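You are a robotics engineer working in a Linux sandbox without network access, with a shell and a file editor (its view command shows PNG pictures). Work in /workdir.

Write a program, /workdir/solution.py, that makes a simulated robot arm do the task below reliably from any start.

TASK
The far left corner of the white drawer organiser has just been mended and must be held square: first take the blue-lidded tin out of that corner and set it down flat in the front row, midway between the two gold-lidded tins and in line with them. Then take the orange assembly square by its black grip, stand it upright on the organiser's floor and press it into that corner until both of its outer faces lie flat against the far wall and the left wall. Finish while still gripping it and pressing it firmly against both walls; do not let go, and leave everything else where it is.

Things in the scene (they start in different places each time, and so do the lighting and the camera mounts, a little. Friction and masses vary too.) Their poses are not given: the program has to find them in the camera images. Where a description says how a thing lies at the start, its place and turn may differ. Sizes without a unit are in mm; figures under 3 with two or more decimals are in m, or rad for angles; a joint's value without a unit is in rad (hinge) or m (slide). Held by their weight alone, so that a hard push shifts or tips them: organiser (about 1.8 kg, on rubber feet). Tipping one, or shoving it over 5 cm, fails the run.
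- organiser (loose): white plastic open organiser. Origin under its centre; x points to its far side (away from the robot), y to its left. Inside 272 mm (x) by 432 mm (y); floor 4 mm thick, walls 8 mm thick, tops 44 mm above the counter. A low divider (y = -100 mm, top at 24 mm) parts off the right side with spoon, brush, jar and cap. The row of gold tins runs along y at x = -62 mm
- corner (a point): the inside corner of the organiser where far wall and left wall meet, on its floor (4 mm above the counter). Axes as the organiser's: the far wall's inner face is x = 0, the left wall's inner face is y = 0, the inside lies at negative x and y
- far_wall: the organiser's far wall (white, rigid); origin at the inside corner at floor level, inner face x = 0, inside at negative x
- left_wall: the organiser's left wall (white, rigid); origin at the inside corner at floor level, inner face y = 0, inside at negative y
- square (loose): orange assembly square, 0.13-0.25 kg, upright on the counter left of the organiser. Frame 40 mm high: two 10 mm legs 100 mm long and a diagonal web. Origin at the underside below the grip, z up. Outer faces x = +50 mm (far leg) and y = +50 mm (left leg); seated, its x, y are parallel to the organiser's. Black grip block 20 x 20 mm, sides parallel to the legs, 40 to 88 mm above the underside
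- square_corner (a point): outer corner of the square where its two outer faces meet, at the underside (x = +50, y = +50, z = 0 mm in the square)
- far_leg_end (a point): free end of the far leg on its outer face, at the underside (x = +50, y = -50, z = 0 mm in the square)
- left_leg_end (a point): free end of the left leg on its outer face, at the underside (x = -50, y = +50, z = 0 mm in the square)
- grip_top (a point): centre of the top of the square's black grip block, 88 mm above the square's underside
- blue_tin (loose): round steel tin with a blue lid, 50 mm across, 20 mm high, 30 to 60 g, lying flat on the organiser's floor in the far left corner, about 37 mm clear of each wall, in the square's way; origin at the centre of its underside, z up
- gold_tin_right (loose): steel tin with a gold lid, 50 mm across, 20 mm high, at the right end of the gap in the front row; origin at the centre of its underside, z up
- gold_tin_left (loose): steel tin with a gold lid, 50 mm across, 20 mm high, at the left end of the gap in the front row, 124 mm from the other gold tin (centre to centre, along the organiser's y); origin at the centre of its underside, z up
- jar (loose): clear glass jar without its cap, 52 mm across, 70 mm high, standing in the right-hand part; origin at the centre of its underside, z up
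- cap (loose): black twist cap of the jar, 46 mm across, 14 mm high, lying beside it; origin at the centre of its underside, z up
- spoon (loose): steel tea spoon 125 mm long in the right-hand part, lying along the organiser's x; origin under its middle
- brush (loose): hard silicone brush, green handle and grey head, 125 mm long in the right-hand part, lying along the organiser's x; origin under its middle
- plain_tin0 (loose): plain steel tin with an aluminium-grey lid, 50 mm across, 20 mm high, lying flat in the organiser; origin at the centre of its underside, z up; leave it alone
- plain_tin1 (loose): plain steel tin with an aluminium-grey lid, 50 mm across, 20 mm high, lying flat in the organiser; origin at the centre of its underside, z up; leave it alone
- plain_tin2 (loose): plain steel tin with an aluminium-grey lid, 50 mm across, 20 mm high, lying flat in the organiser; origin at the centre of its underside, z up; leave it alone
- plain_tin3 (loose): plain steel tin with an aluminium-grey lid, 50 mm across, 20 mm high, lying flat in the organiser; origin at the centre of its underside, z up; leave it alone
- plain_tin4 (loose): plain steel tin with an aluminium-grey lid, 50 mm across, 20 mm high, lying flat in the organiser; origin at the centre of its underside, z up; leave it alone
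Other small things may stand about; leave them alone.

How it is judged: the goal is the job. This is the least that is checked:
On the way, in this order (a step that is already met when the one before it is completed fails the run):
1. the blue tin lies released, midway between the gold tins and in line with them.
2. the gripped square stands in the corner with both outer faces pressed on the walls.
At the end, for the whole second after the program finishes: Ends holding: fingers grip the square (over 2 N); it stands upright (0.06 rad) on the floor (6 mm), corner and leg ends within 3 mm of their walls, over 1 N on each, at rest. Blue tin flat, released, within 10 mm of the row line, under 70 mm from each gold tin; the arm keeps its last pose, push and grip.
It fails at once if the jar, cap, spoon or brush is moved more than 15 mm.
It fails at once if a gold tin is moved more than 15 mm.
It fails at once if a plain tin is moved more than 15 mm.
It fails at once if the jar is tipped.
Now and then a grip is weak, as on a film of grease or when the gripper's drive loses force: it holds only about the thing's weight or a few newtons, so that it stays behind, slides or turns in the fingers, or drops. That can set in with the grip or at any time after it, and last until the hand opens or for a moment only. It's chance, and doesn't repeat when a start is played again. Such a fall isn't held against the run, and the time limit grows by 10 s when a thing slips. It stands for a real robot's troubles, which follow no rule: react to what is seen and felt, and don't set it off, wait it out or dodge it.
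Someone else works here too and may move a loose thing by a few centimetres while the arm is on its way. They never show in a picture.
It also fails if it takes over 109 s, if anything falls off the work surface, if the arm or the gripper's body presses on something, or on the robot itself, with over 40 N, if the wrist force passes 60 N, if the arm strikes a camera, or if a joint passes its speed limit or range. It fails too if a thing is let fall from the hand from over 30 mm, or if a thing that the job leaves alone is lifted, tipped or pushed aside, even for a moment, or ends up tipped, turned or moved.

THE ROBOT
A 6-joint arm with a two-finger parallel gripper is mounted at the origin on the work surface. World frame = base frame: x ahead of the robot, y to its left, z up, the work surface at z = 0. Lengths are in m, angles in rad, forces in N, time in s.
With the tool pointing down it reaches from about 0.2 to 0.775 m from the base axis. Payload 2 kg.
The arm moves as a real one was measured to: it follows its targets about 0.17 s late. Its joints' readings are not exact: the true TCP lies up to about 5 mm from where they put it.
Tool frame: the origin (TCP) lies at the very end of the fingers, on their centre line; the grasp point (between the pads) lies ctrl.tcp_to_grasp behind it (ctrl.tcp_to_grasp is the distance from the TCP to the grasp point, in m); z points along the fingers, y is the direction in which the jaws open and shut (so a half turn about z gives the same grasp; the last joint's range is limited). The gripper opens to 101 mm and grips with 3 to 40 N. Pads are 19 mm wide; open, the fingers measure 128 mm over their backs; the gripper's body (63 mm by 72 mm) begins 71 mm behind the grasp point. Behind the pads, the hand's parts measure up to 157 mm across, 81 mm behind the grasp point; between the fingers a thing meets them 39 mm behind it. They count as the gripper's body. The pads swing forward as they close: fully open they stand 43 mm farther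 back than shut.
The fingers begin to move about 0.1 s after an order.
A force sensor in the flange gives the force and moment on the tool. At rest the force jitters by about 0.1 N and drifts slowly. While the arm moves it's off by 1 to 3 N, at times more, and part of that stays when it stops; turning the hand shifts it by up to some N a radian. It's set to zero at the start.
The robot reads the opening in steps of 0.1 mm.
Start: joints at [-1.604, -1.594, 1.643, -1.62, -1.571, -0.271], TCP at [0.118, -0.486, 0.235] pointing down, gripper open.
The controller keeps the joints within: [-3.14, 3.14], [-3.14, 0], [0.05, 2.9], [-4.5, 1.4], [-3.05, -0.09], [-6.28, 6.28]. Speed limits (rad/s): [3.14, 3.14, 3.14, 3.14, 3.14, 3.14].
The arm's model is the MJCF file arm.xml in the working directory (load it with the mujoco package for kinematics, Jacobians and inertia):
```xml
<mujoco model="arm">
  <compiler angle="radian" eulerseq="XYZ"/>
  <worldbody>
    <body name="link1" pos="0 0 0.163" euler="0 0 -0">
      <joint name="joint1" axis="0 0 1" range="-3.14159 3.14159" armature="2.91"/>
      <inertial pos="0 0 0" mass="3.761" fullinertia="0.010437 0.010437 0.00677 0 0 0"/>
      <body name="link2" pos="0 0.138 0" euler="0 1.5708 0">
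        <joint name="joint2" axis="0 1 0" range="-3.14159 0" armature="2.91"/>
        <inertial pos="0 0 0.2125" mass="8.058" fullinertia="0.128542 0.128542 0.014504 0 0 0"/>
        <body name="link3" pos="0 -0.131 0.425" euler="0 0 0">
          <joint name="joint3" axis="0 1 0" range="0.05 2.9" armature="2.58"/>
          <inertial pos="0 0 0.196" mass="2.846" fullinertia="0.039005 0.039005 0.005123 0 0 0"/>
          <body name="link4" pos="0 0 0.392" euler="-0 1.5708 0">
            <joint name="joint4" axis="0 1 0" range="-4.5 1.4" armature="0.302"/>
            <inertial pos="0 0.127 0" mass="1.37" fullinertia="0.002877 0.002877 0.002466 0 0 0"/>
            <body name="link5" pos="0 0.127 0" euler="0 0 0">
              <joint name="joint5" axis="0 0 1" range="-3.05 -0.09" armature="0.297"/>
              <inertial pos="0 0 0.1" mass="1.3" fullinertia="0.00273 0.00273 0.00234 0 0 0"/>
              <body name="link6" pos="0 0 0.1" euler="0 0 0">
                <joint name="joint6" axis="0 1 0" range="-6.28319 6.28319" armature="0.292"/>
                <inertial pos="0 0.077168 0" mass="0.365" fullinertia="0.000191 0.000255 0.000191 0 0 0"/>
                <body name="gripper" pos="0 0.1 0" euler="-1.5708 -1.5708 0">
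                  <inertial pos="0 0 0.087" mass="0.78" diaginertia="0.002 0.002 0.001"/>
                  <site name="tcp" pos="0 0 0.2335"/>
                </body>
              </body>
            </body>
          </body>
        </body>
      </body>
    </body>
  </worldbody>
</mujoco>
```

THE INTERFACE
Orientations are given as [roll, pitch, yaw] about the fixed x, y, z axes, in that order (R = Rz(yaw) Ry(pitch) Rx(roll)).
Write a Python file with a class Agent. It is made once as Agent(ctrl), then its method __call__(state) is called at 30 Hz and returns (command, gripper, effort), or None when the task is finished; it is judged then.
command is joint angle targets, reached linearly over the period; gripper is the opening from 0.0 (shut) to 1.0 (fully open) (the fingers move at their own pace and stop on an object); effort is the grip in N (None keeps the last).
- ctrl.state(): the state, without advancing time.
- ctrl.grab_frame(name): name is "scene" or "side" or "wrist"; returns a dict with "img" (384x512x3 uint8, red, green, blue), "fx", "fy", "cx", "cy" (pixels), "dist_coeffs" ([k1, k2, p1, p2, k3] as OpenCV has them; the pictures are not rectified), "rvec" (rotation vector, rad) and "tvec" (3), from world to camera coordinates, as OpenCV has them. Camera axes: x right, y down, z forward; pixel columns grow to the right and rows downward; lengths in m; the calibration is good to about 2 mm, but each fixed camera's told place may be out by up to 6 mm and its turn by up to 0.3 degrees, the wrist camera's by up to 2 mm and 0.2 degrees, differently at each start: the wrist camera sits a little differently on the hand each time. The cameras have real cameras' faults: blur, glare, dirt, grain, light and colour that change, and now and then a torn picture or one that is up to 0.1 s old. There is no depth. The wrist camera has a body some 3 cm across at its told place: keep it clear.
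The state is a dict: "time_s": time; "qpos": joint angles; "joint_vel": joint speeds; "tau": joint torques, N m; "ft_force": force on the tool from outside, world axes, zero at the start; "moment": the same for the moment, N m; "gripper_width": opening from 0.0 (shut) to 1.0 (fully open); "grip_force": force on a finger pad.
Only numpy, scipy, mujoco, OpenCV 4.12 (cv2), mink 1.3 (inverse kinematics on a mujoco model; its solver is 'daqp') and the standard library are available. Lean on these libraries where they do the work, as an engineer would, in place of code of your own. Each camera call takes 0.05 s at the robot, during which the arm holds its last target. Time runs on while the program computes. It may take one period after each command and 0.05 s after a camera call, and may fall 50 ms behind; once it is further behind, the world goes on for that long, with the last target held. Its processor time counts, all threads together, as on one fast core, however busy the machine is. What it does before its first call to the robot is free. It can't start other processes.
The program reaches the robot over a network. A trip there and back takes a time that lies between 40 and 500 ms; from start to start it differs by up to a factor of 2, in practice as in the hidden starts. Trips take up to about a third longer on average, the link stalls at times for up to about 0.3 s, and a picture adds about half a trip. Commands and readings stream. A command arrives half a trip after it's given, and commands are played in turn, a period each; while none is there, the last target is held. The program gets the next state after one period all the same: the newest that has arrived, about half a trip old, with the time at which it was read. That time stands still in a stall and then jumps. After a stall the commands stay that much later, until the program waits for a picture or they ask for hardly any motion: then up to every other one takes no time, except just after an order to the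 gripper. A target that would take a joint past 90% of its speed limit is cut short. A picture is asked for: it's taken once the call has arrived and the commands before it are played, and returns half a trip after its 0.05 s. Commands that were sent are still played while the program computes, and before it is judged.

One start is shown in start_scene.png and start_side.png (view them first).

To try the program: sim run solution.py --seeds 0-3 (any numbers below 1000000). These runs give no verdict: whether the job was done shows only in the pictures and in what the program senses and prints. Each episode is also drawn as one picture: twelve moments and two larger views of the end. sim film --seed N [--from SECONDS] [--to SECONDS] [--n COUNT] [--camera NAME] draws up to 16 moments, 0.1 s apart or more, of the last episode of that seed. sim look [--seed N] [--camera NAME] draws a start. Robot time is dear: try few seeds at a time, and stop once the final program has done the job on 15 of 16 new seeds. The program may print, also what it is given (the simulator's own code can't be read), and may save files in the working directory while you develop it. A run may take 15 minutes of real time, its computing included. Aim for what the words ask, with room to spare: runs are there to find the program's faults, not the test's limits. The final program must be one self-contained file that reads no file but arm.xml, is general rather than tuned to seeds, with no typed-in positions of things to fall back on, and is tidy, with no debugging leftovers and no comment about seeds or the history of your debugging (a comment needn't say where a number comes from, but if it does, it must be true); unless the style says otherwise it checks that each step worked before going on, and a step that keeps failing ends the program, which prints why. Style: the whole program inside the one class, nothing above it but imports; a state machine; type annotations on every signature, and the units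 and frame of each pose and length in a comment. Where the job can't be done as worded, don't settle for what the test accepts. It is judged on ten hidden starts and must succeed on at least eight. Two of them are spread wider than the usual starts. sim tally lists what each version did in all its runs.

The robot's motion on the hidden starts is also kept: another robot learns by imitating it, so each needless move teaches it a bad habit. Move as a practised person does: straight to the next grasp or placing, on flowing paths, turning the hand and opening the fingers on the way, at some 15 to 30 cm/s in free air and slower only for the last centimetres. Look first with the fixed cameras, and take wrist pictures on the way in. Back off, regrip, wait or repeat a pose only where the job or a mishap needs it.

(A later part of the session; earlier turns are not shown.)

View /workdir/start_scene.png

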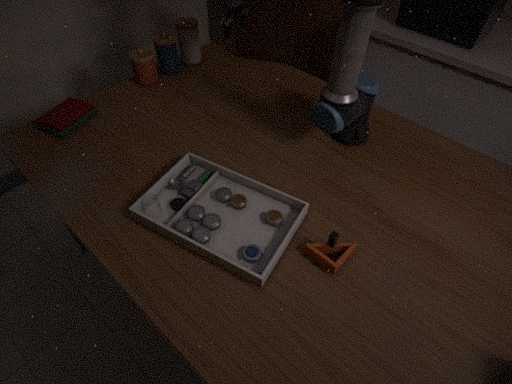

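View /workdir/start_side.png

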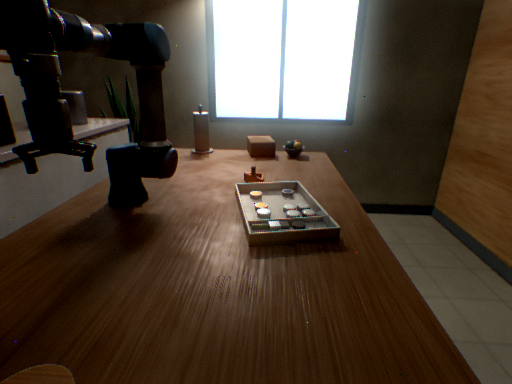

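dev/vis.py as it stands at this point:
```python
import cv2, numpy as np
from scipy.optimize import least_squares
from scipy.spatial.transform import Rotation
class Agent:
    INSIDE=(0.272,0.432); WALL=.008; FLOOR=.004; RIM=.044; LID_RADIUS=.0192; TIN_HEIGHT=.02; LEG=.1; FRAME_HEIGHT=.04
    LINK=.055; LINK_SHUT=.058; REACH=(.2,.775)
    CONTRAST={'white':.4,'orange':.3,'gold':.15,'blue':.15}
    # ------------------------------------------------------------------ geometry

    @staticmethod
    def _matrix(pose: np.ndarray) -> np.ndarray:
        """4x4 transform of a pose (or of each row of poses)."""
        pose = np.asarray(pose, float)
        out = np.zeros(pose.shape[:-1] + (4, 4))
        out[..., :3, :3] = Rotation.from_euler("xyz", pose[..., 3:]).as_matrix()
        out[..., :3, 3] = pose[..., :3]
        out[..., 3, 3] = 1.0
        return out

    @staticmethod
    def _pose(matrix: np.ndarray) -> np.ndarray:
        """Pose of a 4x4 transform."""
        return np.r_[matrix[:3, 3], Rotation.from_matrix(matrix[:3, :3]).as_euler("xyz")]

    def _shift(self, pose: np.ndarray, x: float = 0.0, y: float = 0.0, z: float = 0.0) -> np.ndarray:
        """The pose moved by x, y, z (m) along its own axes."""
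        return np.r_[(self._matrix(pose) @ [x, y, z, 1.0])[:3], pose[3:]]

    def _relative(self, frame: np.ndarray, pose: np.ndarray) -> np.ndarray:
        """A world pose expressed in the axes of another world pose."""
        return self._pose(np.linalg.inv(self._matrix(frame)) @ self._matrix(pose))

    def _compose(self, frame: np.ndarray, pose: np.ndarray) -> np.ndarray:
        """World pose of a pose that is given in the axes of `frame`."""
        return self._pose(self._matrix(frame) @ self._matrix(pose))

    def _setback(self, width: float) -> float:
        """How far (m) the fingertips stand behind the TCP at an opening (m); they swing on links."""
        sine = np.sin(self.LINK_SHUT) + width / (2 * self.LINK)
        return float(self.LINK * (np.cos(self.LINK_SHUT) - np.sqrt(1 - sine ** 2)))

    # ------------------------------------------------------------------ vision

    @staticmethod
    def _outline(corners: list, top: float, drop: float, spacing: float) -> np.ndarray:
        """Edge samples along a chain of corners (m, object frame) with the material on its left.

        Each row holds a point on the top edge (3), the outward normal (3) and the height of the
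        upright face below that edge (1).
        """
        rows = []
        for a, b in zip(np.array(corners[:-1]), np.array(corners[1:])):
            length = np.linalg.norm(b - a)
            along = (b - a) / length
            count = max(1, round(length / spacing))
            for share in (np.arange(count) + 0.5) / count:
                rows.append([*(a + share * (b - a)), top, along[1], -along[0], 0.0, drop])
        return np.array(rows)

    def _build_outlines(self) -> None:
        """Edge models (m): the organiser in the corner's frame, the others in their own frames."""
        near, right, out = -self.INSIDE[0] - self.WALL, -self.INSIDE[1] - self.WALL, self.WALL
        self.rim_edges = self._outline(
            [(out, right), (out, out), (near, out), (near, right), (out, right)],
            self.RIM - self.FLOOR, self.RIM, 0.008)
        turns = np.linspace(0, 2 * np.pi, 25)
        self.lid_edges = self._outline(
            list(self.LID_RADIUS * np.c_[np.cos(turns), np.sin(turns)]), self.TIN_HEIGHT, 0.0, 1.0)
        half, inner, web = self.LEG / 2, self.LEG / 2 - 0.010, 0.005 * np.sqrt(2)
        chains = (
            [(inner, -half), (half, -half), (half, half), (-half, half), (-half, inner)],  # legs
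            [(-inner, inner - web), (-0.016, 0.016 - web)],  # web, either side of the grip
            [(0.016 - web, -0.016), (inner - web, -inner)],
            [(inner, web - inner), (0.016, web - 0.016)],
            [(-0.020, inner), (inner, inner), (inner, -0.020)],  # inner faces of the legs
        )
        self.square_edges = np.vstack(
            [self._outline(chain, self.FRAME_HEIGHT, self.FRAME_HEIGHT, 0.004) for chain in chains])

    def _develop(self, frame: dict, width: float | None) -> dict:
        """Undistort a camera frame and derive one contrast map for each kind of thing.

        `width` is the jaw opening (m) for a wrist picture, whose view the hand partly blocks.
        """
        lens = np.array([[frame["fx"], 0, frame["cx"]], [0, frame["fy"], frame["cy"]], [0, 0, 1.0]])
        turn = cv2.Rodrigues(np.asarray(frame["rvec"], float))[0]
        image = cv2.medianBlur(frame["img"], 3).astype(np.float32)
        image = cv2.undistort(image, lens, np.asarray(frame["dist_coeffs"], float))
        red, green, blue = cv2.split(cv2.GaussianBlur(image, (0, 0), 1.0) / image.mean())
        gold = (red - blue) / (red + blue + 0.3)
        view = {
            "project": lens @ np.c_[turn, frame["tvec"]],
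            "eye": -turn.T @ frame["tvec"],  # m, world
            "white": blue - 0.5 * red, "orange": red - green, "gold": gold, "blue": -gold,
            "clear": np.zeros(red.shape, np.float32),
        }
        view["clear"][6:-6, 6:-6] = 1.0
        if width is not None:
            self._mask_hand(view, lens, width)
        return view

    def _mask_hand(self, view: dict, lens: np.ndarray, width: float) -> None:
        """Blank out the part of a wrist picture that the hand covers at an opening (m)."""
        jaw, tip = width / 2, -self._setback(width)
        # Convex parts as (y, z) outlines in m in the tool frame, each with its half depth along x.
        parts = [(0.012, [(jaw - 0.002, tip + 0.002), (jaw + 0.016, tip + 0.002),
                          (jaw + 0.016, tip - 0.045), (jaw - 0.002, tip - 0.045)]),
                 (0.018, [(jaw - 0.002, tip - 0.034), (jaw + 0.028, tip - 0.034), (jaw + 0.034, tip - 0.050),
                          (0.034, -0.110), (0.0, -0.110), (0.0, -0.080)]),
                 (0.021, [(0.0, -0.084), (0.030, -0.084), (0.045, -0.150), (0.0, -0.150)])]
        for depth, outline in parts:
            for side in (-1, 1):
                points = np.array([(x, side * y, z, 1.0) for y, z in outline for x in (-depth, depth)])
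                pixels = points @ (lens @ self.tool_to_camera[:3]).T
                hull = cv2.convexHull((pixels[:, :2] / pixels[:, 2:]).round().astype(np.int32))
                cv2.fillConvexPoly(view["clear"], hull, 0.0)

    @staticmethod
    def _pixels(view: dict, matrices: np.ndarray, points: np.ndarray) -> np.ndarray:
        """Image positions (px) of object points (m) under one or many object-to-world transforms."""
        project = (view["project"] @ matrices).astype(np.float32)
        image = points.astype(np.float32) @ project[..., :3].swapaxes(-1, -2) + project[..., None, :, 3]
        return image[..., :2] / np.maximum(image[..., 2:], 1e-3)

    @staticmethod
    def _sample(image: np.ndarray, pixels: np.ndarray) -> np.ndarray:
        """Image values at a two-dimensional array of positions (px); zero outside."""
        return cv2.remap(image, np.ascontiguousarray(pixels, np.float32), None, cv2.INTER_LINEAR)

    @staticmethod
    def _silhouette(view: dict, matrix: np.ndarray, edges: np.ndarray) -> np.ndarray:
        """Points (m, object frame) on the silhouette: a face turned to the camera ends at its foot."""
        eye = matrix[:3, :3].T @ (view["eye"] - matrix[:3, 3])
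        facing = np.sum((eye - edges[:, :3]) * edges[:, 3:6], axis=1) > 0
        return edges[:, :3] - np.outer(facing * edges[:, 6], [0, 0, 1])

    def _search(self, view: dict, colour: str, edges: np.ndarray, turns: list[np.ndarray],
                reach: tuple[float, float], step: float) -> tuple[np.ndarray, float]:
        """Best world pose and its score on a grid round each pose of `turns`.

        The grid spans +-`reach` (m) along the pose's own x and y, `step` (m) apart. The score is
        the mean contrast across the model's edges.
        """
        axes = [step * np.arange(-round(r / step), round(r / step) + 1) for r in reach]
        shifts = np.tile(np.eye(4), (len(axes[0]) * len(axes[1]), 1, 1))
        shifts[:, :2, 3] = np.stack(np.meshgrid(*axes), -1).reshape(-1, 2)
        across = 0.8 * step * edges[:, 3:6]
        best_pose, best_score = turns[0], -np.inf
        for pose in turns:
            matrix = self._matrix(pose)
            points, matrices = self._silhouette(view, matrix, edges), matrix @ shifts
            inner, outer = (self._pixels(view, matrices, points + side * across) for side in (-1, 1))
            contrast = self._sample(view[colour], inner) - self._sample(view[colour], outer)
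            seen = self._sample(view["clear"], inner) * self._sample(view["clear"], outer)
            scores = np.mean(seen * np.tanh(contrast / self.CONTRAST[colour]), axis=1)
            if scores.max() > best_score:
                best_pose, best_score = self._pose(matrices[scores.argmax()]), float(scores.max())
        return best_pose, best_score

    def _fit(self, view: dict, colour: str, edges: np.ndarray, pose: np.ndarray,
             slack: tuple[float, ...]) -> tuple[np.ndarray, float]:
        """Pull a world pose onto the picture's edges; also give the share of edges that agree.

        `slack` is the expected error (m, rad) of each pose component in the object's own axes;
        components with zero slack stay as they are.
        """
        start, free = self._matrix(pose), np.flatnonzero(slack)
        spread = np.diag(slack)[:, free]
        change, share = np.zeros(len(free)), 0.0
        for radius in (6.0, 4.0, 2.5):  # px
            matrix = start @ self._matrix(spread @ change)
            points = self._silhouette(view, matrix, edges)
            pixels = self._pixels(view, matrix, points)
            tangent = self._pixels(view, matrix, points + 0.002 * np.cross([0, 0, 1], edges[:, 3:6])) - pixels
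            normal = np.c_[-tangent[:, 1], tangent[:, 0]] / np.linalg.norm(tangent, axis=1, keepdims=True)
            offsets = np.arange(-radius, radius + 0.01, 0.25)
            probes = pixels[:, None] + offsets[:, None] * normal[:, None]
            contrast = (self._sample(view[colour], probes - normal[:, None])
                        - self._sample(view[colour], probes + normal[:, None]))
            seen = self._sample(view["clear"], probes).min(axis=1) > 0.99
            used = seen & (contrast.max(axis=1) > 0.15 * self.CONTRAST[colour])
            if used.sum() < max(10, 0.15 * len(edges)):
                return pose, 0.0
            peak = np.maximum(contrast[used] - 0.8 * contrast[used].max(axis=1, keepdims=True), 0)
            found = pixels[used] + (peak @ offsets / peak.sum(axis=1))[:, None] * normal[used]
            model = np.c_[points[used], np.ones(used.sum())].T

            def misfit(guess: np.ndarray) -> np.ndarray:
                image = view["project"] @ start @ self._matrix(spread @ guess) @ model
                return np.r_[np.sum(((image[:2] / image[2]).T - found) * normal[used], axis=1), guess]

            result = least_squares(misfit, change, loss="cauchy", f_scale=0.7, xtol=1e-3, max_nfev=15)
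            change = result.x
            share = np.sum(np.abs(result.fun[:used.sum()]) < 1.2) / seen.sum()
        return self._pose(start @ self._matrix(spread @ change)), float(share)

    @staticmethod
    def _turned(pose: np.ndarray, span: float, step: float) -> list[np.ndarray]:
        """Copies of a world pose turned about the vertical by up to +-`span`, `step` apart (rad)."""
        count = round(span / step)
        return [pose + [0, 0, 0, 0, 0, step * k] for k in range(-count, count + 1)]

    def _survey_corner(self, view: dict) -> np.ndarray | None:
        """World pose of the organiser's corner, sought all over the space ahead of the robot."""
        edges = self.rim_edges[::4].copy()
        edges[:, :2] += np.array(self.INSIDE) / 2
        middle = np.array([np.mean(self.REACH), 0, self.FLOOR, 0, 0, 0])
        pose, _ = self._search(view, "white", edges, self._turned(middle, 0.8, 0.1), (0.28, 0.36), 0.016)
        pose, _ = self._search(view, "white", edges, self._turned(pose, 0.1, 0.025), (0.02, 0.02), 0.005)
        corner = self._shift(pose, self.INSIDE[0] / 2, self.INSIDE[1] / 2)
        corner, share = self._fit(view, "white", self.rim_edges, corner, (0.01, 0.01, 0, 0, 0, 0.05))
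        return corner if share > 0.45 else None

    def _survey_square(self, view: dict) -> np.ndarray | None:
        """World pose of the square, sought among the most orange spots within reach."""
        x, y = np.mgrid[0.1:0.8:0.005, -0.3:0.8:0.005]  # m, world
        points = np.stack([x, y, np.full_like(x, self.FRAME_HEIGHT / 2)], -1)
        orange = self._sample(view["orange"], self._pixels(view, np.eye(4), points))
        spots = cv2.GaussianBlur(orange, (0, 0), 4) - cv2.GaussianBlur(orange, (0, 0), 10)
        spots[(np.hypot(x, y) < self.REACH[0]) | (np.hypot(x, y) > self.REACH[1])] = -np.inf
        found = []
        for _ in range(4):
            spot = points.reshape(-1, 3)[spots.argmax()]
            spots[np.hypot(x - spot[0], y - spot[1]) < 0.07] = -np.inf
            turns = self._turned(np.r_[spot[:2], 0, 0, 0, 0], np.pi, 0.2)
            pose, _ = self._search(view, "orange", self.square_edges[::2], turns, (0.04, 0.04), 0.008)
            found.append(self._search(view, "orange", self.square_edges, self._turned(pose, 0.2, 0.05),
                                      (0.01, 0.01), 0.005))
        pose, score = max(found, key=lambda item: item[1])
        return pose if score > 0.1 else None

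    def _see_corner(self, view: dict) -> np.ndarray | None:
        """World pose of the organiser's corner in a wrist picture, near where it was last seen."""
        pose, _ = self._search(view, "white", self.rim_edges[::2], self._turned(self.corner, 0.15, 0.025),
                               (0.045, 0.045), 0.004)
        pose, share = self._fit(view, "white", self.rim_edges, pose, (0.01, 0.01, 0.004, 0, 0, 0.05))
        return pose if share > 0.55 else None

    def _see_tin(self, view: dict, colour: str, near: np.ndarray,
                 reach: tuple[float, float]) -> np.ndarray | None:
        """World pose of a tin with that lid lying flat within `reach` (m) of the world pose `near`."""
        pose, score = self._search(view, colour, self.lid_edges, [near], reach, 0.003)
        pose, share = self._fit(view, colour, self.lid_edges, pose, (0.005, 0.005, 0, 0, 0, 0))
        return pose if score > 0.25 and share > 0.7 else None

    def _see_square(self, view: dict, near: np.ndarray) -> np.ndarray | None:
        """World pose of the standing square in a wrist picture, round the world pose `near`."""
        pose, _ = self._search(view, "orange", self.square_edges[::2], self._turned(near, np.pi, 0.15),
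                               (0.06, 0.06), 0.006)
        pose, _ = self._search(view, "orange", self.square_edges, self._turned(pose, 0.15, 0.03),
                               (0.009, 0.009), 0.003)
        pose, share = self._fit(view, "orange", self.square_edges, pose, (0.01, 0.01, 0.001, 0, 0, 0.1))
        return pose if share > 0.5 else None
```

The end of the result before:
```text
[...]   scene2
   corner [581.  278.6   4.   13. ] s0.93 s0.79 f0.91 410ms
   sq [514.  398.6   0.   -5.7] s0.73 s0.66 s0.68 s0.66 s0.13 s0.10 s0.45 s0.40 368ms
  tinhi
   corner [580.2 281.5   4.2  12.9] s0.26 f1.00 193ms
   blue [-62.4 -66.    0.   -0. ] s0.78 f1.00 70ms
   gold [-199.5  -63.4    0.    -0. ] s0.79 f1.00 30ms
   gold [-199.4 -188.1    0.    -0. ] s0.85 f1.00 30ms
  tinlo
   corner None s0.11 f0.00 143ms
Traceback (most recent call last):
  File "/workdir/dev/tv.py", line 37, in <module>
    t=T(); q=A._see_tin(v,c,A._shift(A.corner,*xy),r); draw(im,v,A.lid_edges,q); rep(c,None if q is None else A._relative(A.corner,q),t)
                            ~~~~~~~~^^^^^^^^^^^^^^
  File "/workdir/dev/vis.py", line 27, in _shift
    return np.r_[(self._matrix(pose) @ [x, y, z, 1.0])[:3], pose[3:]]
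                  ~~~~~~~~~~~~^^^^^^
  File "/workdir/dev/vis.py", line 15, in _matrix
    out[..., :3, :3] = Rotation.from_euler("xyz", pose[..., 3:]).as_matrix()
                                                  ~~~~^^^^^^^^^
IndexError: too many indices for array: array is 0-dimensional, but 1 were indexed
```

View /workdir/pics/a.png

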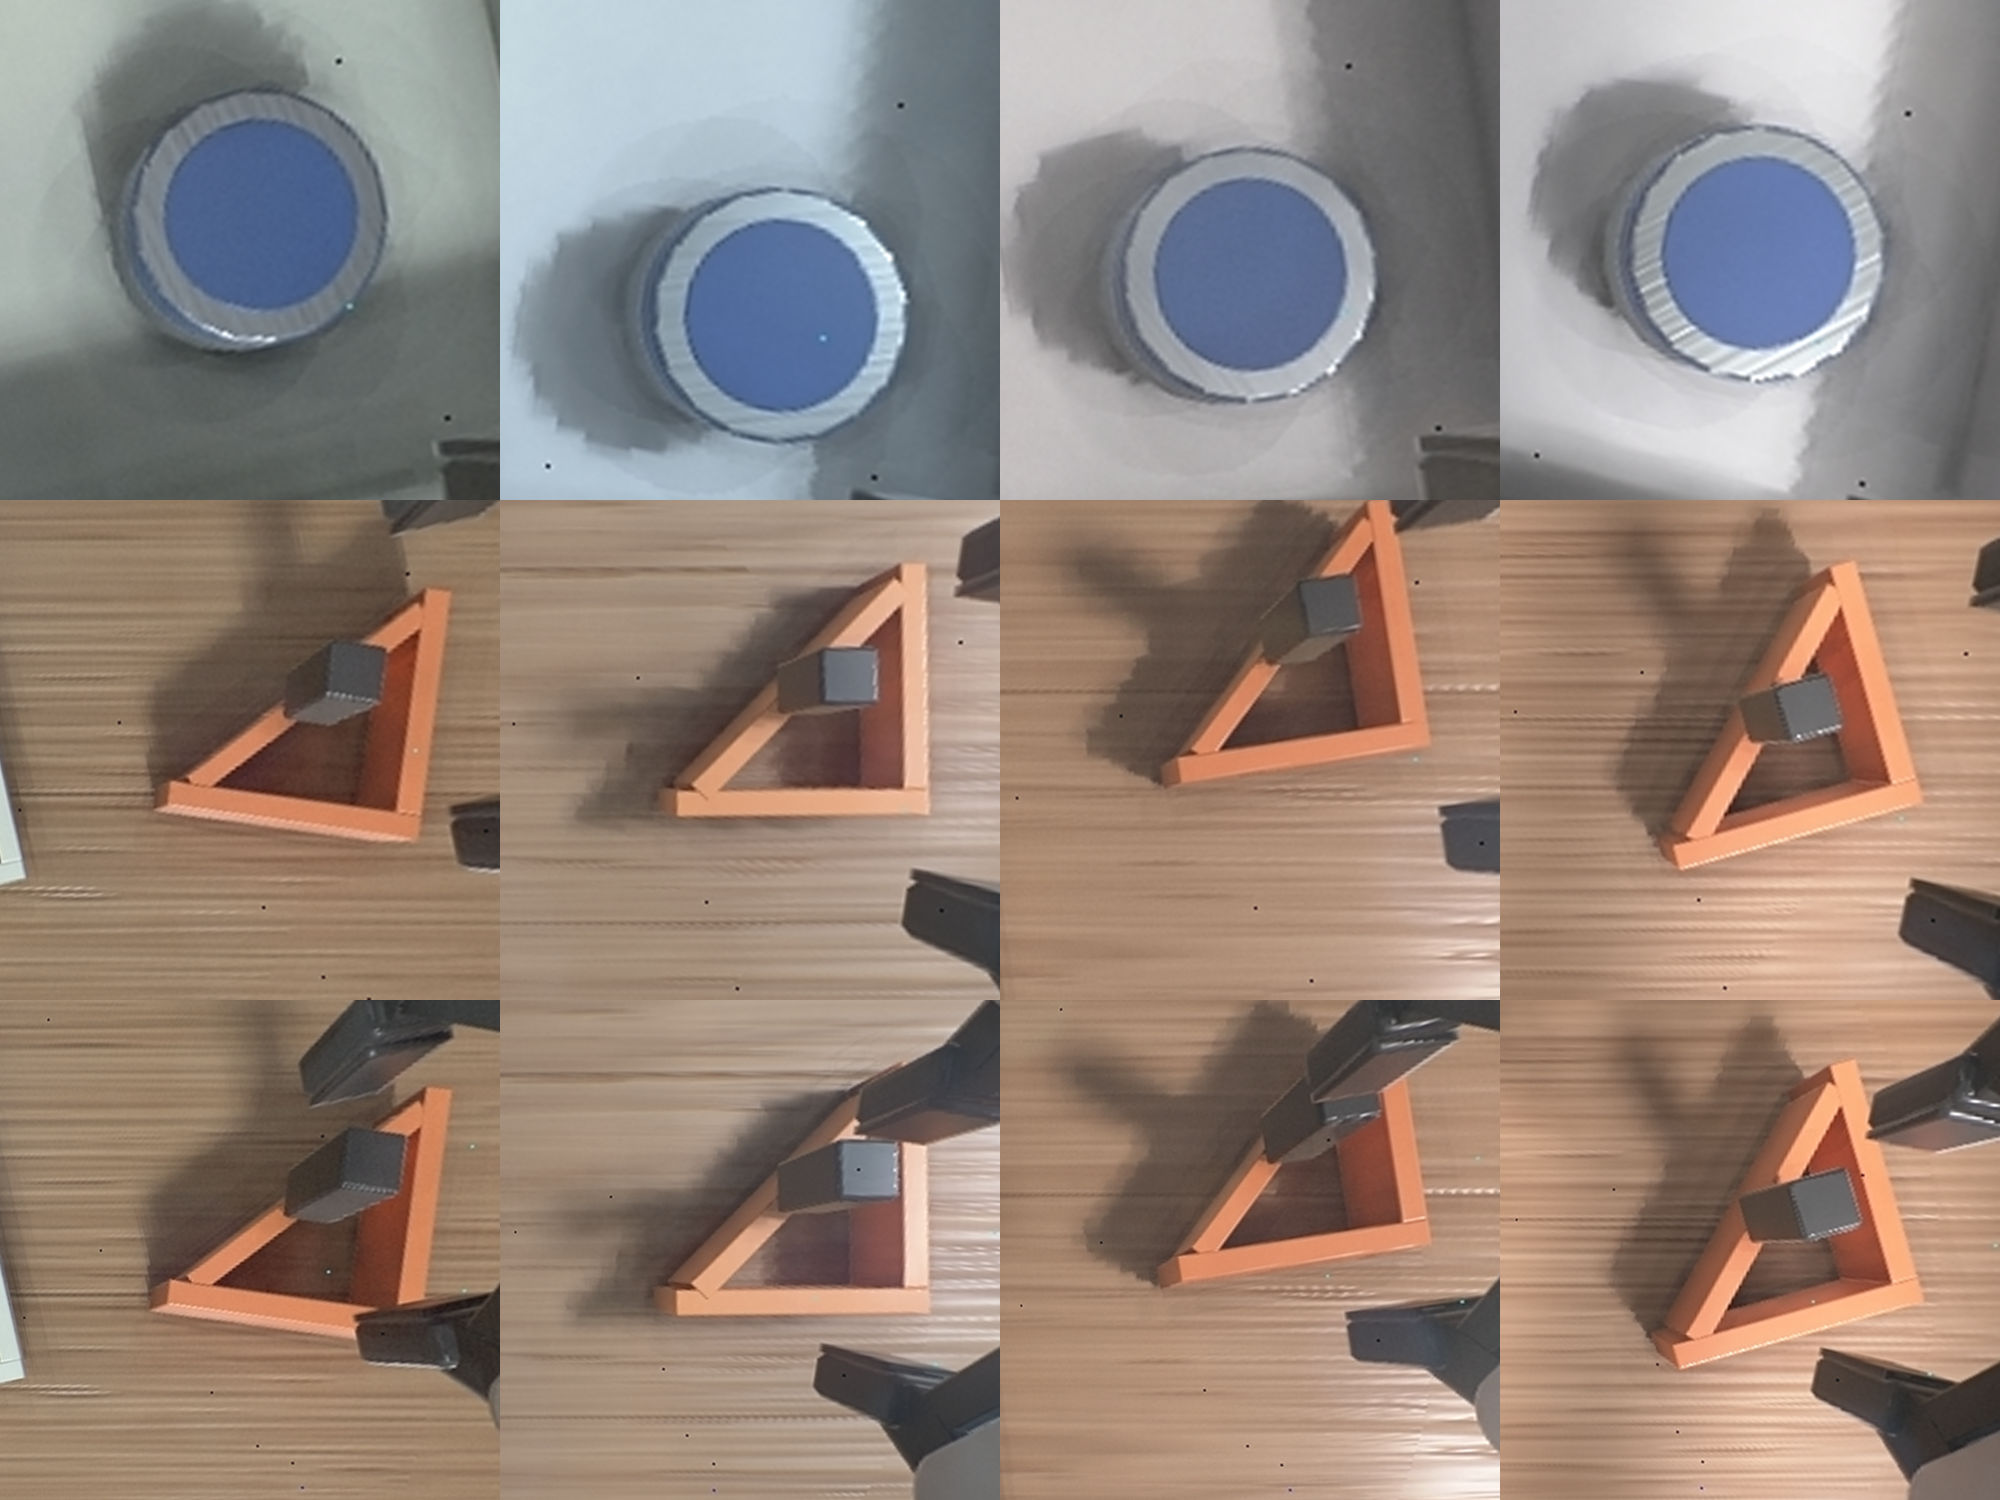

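```bash
cd /workdir; python - <<'E'
s=open('dev/vision.txt').read()
a=s.index('    @staticmethod\n    def _pixels'); b=s.index('    @staticmethod\n    def _sample')
s=s[:a]+'''    @staticmethod
    def _pixels(view: dict, matrix: np.ndarray, points: np.ndarray) -> np.ndarray:
        """Image positions (px) of points (m) given in the frame with that object-to-world transform."""
        flat = points.reshape(-1, 1, 3).astype(np.float32, copy=False)
        return cv2.perspectiveTransform(flat, view["project"] @ matrix).reshape(points.shape[:-1] + (2,))

'''+s[b:]
a=s.index('        shifts = np.tile'); b=s.index('        return best_pose, best_score')
s=s[:a]+'''        shifts = np.stack(np.meshgrid(*axes, [0.0]), -1).reshape(-1, 3).astype(np.float32)
        across = 0.8 * step * edges[:, 3:6]
        spread = np.tile(shifts, len(edges))
        contrast_map = np.where(view["clear"] > 0, view[colour] / self.CONTRAST[colour], np.nan)
        best_pose, best_score = turns[0], -np.inf
        for pose in turns:
            matrix = self._matrix(pose)
            points = self._silhouette(view, matrix, edges)
            grids = (spread + (points + side * across).astype(np.float32).ravel() for side in (-1, 1))
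            inner, outer = (
                self._sample(contrast_map, self._pixels(view, matrix, grid.reshape(len(shifts), -1, 3)), np.nan)
                for grid in grids)
            scores = np.tanh(cv2.patchNaNs(inner - outer, 0.0)).mean(axis=1)
            if scores.max() > best_score:
                best_pose, best_score = self._shift(pose, *shifts[scores.argmax()]), float(scores.max())
'''+s[b:]
s=s.replace('''pixels: np.ndarray) -> np.ndarray:
        """Image values at a two-dimensional array of positions (px); zero outside."""
        return cv2.remap(image, np.ascontiguousarray(pixels, np.float32), None, cv2.INTER_LINEAR)''','''pixels: np.ndarray, outside: float = 0.0) -> np.ndarray:
        """Image values at a two-dimensional array of positions (px)."""
        return cv2.remap(image, np.ascontiguousarray(pixels, np.float32), None, cv2.INTER_LINEAR,
                         borderValue=outside)''')
s=s.replace('max(10, 0.15 * len(edges))','12')
open('dev/vision.txt','w').write(s)
E
cat dev/head.txt dev/vision.txt > dev/vis.py; OMP_NUM_THREADS=1 python dev/tv.py
```

View /workdir/pics/a.png

```text
data/c_1799218421942.pkl
  scene
   corner [580.9 278.7   4.   13.1] s0.94 s0.79 f0.94 178ms
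   sq [514.2 400.1   0.   -8.6] s0.74 s0.66 s0.68 s0.66 s0.13 s0.09 s0.44 s0.38 146ms
  scene2
   corner [581.  278.6   4.   13. ] s0.93 s0.79 f0.92 187ms
   sq [514.  398.6   0.   -5.7] s0.73 s0.66 s0.68 s0.66 s0.13 s0.10 s0.45 s0.40 187ms
  tinhi
   corner [580.2 281.5   4.2  12.9] s0.26 f1.00 92ms
   blue [-62.4 -66.    0.    0. ] s0.78 f1.00 48ms
   gold [-199.5  -63.4    0.     0. ] s0.79 f1.00 31ms
   gold [-199.4 -188.1    0.     0. ] s0.85 f1.00 29ms
  tinlo
   corner [587.  247.5   4.3  13.1] s0.11 f0.96 104ms
   blue [-62.4 -31.2   0.    0. ] s0.82 f1.00 48ms
   gold [-199.2  -28.1    0.     0. ] s0.87 f1.00 27ms
   gold None s0.24 f0.00 4ms
  gap
   corner [580.2 280.8   6.4  13. ] s0.22 f1.00 110ms
   blue [-62.3 -66.    0.    0. ] s0.86 f1.00 47ms
   gold None s0.30 f0.00 5ms
   gold [-199.5 -187.6    0.     0. ] s0.87 f1.00 37ms
  sqhi
   sq [513.2 408.8  -9.7  -7.9] s0.65 s0.54 f0.76 184ms
  sqlo
   sq [514.1 403.3   2.1  -7.4] s0.43 s0.39 f0.65 178ms
data/c_1799218467765.pkl
  scene
   corner [684.2  66.7   4.   -8. ] s0.96 s0.75 f0.67 188ms
   sq [458.2 309.    0.    2.9] s0.71 s0.61 s0.09 s0.07 s0.09 s0.07 s0.07 s0.05 176ms
  scene2
   corner [684.3  66.4   4.   -8. ] s0.96 s0.75 f0.67 177ms
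   sq [458.2 309.    0.    2.9] s0.69 s0.61 s0.07 s0.05 s0.07 s0.06 s0.07 s0.07 186ms
  tinhi
   corner [703.6  65.4   4.9  -7.7] s0.31 f1.00 103ms
   blue [-59.9 -62.9   0.   -0. ] s0.75 f1.00 43ms
   gold [-199.1  -81.     0.    -0. ] s0.83 f1.00 32ms
   gold [-199.2 -205.5    0.    -0. ] s0.84 f1.00 29ms
  tinlo
   corner [703.3  65.    4.6  -7.7] s0.12 f1.00 105ms
   blue [-60.3 -62.3   0.   -0. ] s0.79 f1.00 54ms
   gold [-199.7  -80.7    0.    -0. ] s0.89 f1.00 32ms
   gold None s0.11 f0.00 5ms
  gap
   corner [703.4  65.    6.8  -7.7] s0.21 f1.00 116ms
   blue [-59.8 -63.1   0.    0. ] s0.84 f1.00 47ms
   gold None s0.25 f0.00 5ms
   gold [-199.2 -205.4    0.     0. ] s0.88 f1.00 32ms
  sqhi
   sq [471.4 313.1  -4.3   0.5] s0.51 s0.40 f0.78 140ms
  sqlo
   sq [470.7 310.4   2.3   0.1] s0.36 s0.31 f0.60 79ms
data/c_1799218508597.pkl
  scene
   corner [697.2 143.2   4.    8.1] s0.84 s0.63 f1.00 89ms
   sq [549.8 283.5   0.    8.6] s0.55 s0.49 s0.02 s0.02 s0.03 s0.02 s0.03 s0.02 81ms
  scene2
   corner [697.  143.3   4.    8.2] s0.84 s0.64 f1.00 86ms
   sq [549.8 283.5   0.    8.6] s0.55 s0.50 s0.03 s0.02 s0.03 s0.03 s0.02 s0.02 81ms
  tinhi
   corner [701.6 139.3   5.1   8. ] s0.26 f1.00 56ms
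   blue [-66.4 -62.9   0.   -0. ] s0.65 f1.00 28ms
   gold [-199.3  -61.2    0.    -0. ] s0.77 f1.00 17ms
   gold [-199.5 -185.8    0.    -0. ] s0.85 f1.00 16ms
  tinlo
   corner [701.1 139.6   5.1   8.1] s0.10 f1.00 52ms
   blue [-66.7 -62.6   0.    0. ] s0.78 f1.00 29ms
   gold [-199.6  -60.8    0.     0. ] s0.73 f1.00 17ms
   gold None s0.27 f0.00 2ms
  gap
   corner [701.4 138.6   6.5   8. ] s0.17 f1.00 54ms
   blue [-66.  -62.2   0.    0. ] s0.29 f0.79 23ms
   gold None s0.15 f0.00 2ms
   gold [-199.1 -185.2    0.     0. ] s0.87 f1.00 16ms
  sqhi
   sq [535.4 269.9   0.3   8.2] s0.60 s0.50 f0.78 95ms
  sqlo
   sq [534.9 269.7   1.3   8.2] s0.51 s0.43 f0.80 95ms
data/c_1799218552374.pkl
  scene
   corner [729.   45.4   4.  -12.6] s0.77 s0.48 f0.59 96ms
   sq [378.9 307.9   0.   14.3] s0.51 s0.47 s0.56 s0.46 s0.04 s0.04 s0.05 s0.04 129ms
  scene2
   corner [729.4  45.2   4.  -12.6] s0.76 s0.47 f0.59 98ms
   sq [379.3 307.2   0.   14.3] s0.53 s0.45 s0.57 s0.46 s0.04 s0.03 s0.04 s0.03 80ms
  tinhi
   corner [728.5  39.8   5.6 -12.6] s0.28 f1.00 55ms
   blue [-66.5 -59.9   0.    0. ] s0.77 f1.00 27ms
   gold [-199.3  -55.2    0.     0. ] s0.82 f1.00 18ms
   gold [-199.1 -180.     0.     0. ] s0.88 f0.96 16ms
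  tinlo
   corner [728.1  39.3   5.6 -12.7] s0.11 f1.00 49ms
   blue [-66.8 -59.3   0.    0. ] s0.84 f1.00 28ms
   gold [-199.9  -54.8    0.     0. ] s0.88 f1.00 16ms
   gold None s0.31 f0.00 2ms
  gap
   corner [728.3  39.    7.6 -12.6] s0.20 f1.00 62ms
   blue None s0.32 f0.62 32ms
   gold None s0.19 f0.00 3ms
   gold [-199.2 -179.3    0.     0. ] s0.92 f1.00 28ms
  sqhi
   sq [396.3 303.8  -2.6  15.6] s0.59 s0.51 f0.81 135ms
  sqlo
   sq [395.7 303.1  -0.5  15.4] s0.43 s0.39 f0.77 94ms
data/c_1799218591112.pkl
  scene
   corner [731.6  36.8   4.  -12.5] s0.92 s0.73 f0.71 88ms
   sq [446.3 427.1   0.   -5.7] s0.64 s0.58 s0.65 s0.58 s0.03 s0.02 s0.02 s0.02 79ms
  scene2
   corner [731.5  36.7   4.  -12.5] s0.92 s0.73 f0.71 172ms
   sq [444.5 427.3   0.   -5.7] s0.63 s0.58 s0.65 s0.58 s0.03 s0.03 s0.03 s0.02 169ms
  tinhi
   corner [742.   34.5   4.6 -12.7] s0.28 f1.00 105ms
   blue [-63.9 -58.8   0.    0. ] s0.69 f1.00 44ms
   gold [-199.2  -71.7    0.     0. ] s0.84 f1.00 29ms
   gold [-199.2 -196.6    0.     0. ] s0.85 f1.00 29ms
  tinlo
   corner [741.5  35.1   4.4 -12.7] s0.11 f1.00 103ms
   blue [-64.2 -58.7   0.   -0. ] s0.72 f1.00 43ms
   gold [-199.8  -71.8    0.    -0. ] s0.89 f1.00 31ms
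   gold None s0.21 f0.00 5ms
  gap
   corner [741.9  34.2   6.4 -12.7] s0.20 f1.00 95ms
   blue [-63.6 -59.1   0.    0. ] s0.83 f1.00 47ms
   gold None s0.17 f0.00 5ms
   gold [-199.1 -196.6    0.     0. ] s0.88 f1.00 31ms
  sqhi
   sq [455.6 431.6  -3.   -7.7] s0.68 s0.54 f0.76 169ms
  sqlo
   sq [454.5 430.    2.   -7.9] s0.47 s0.41 f0.76 167ms
```

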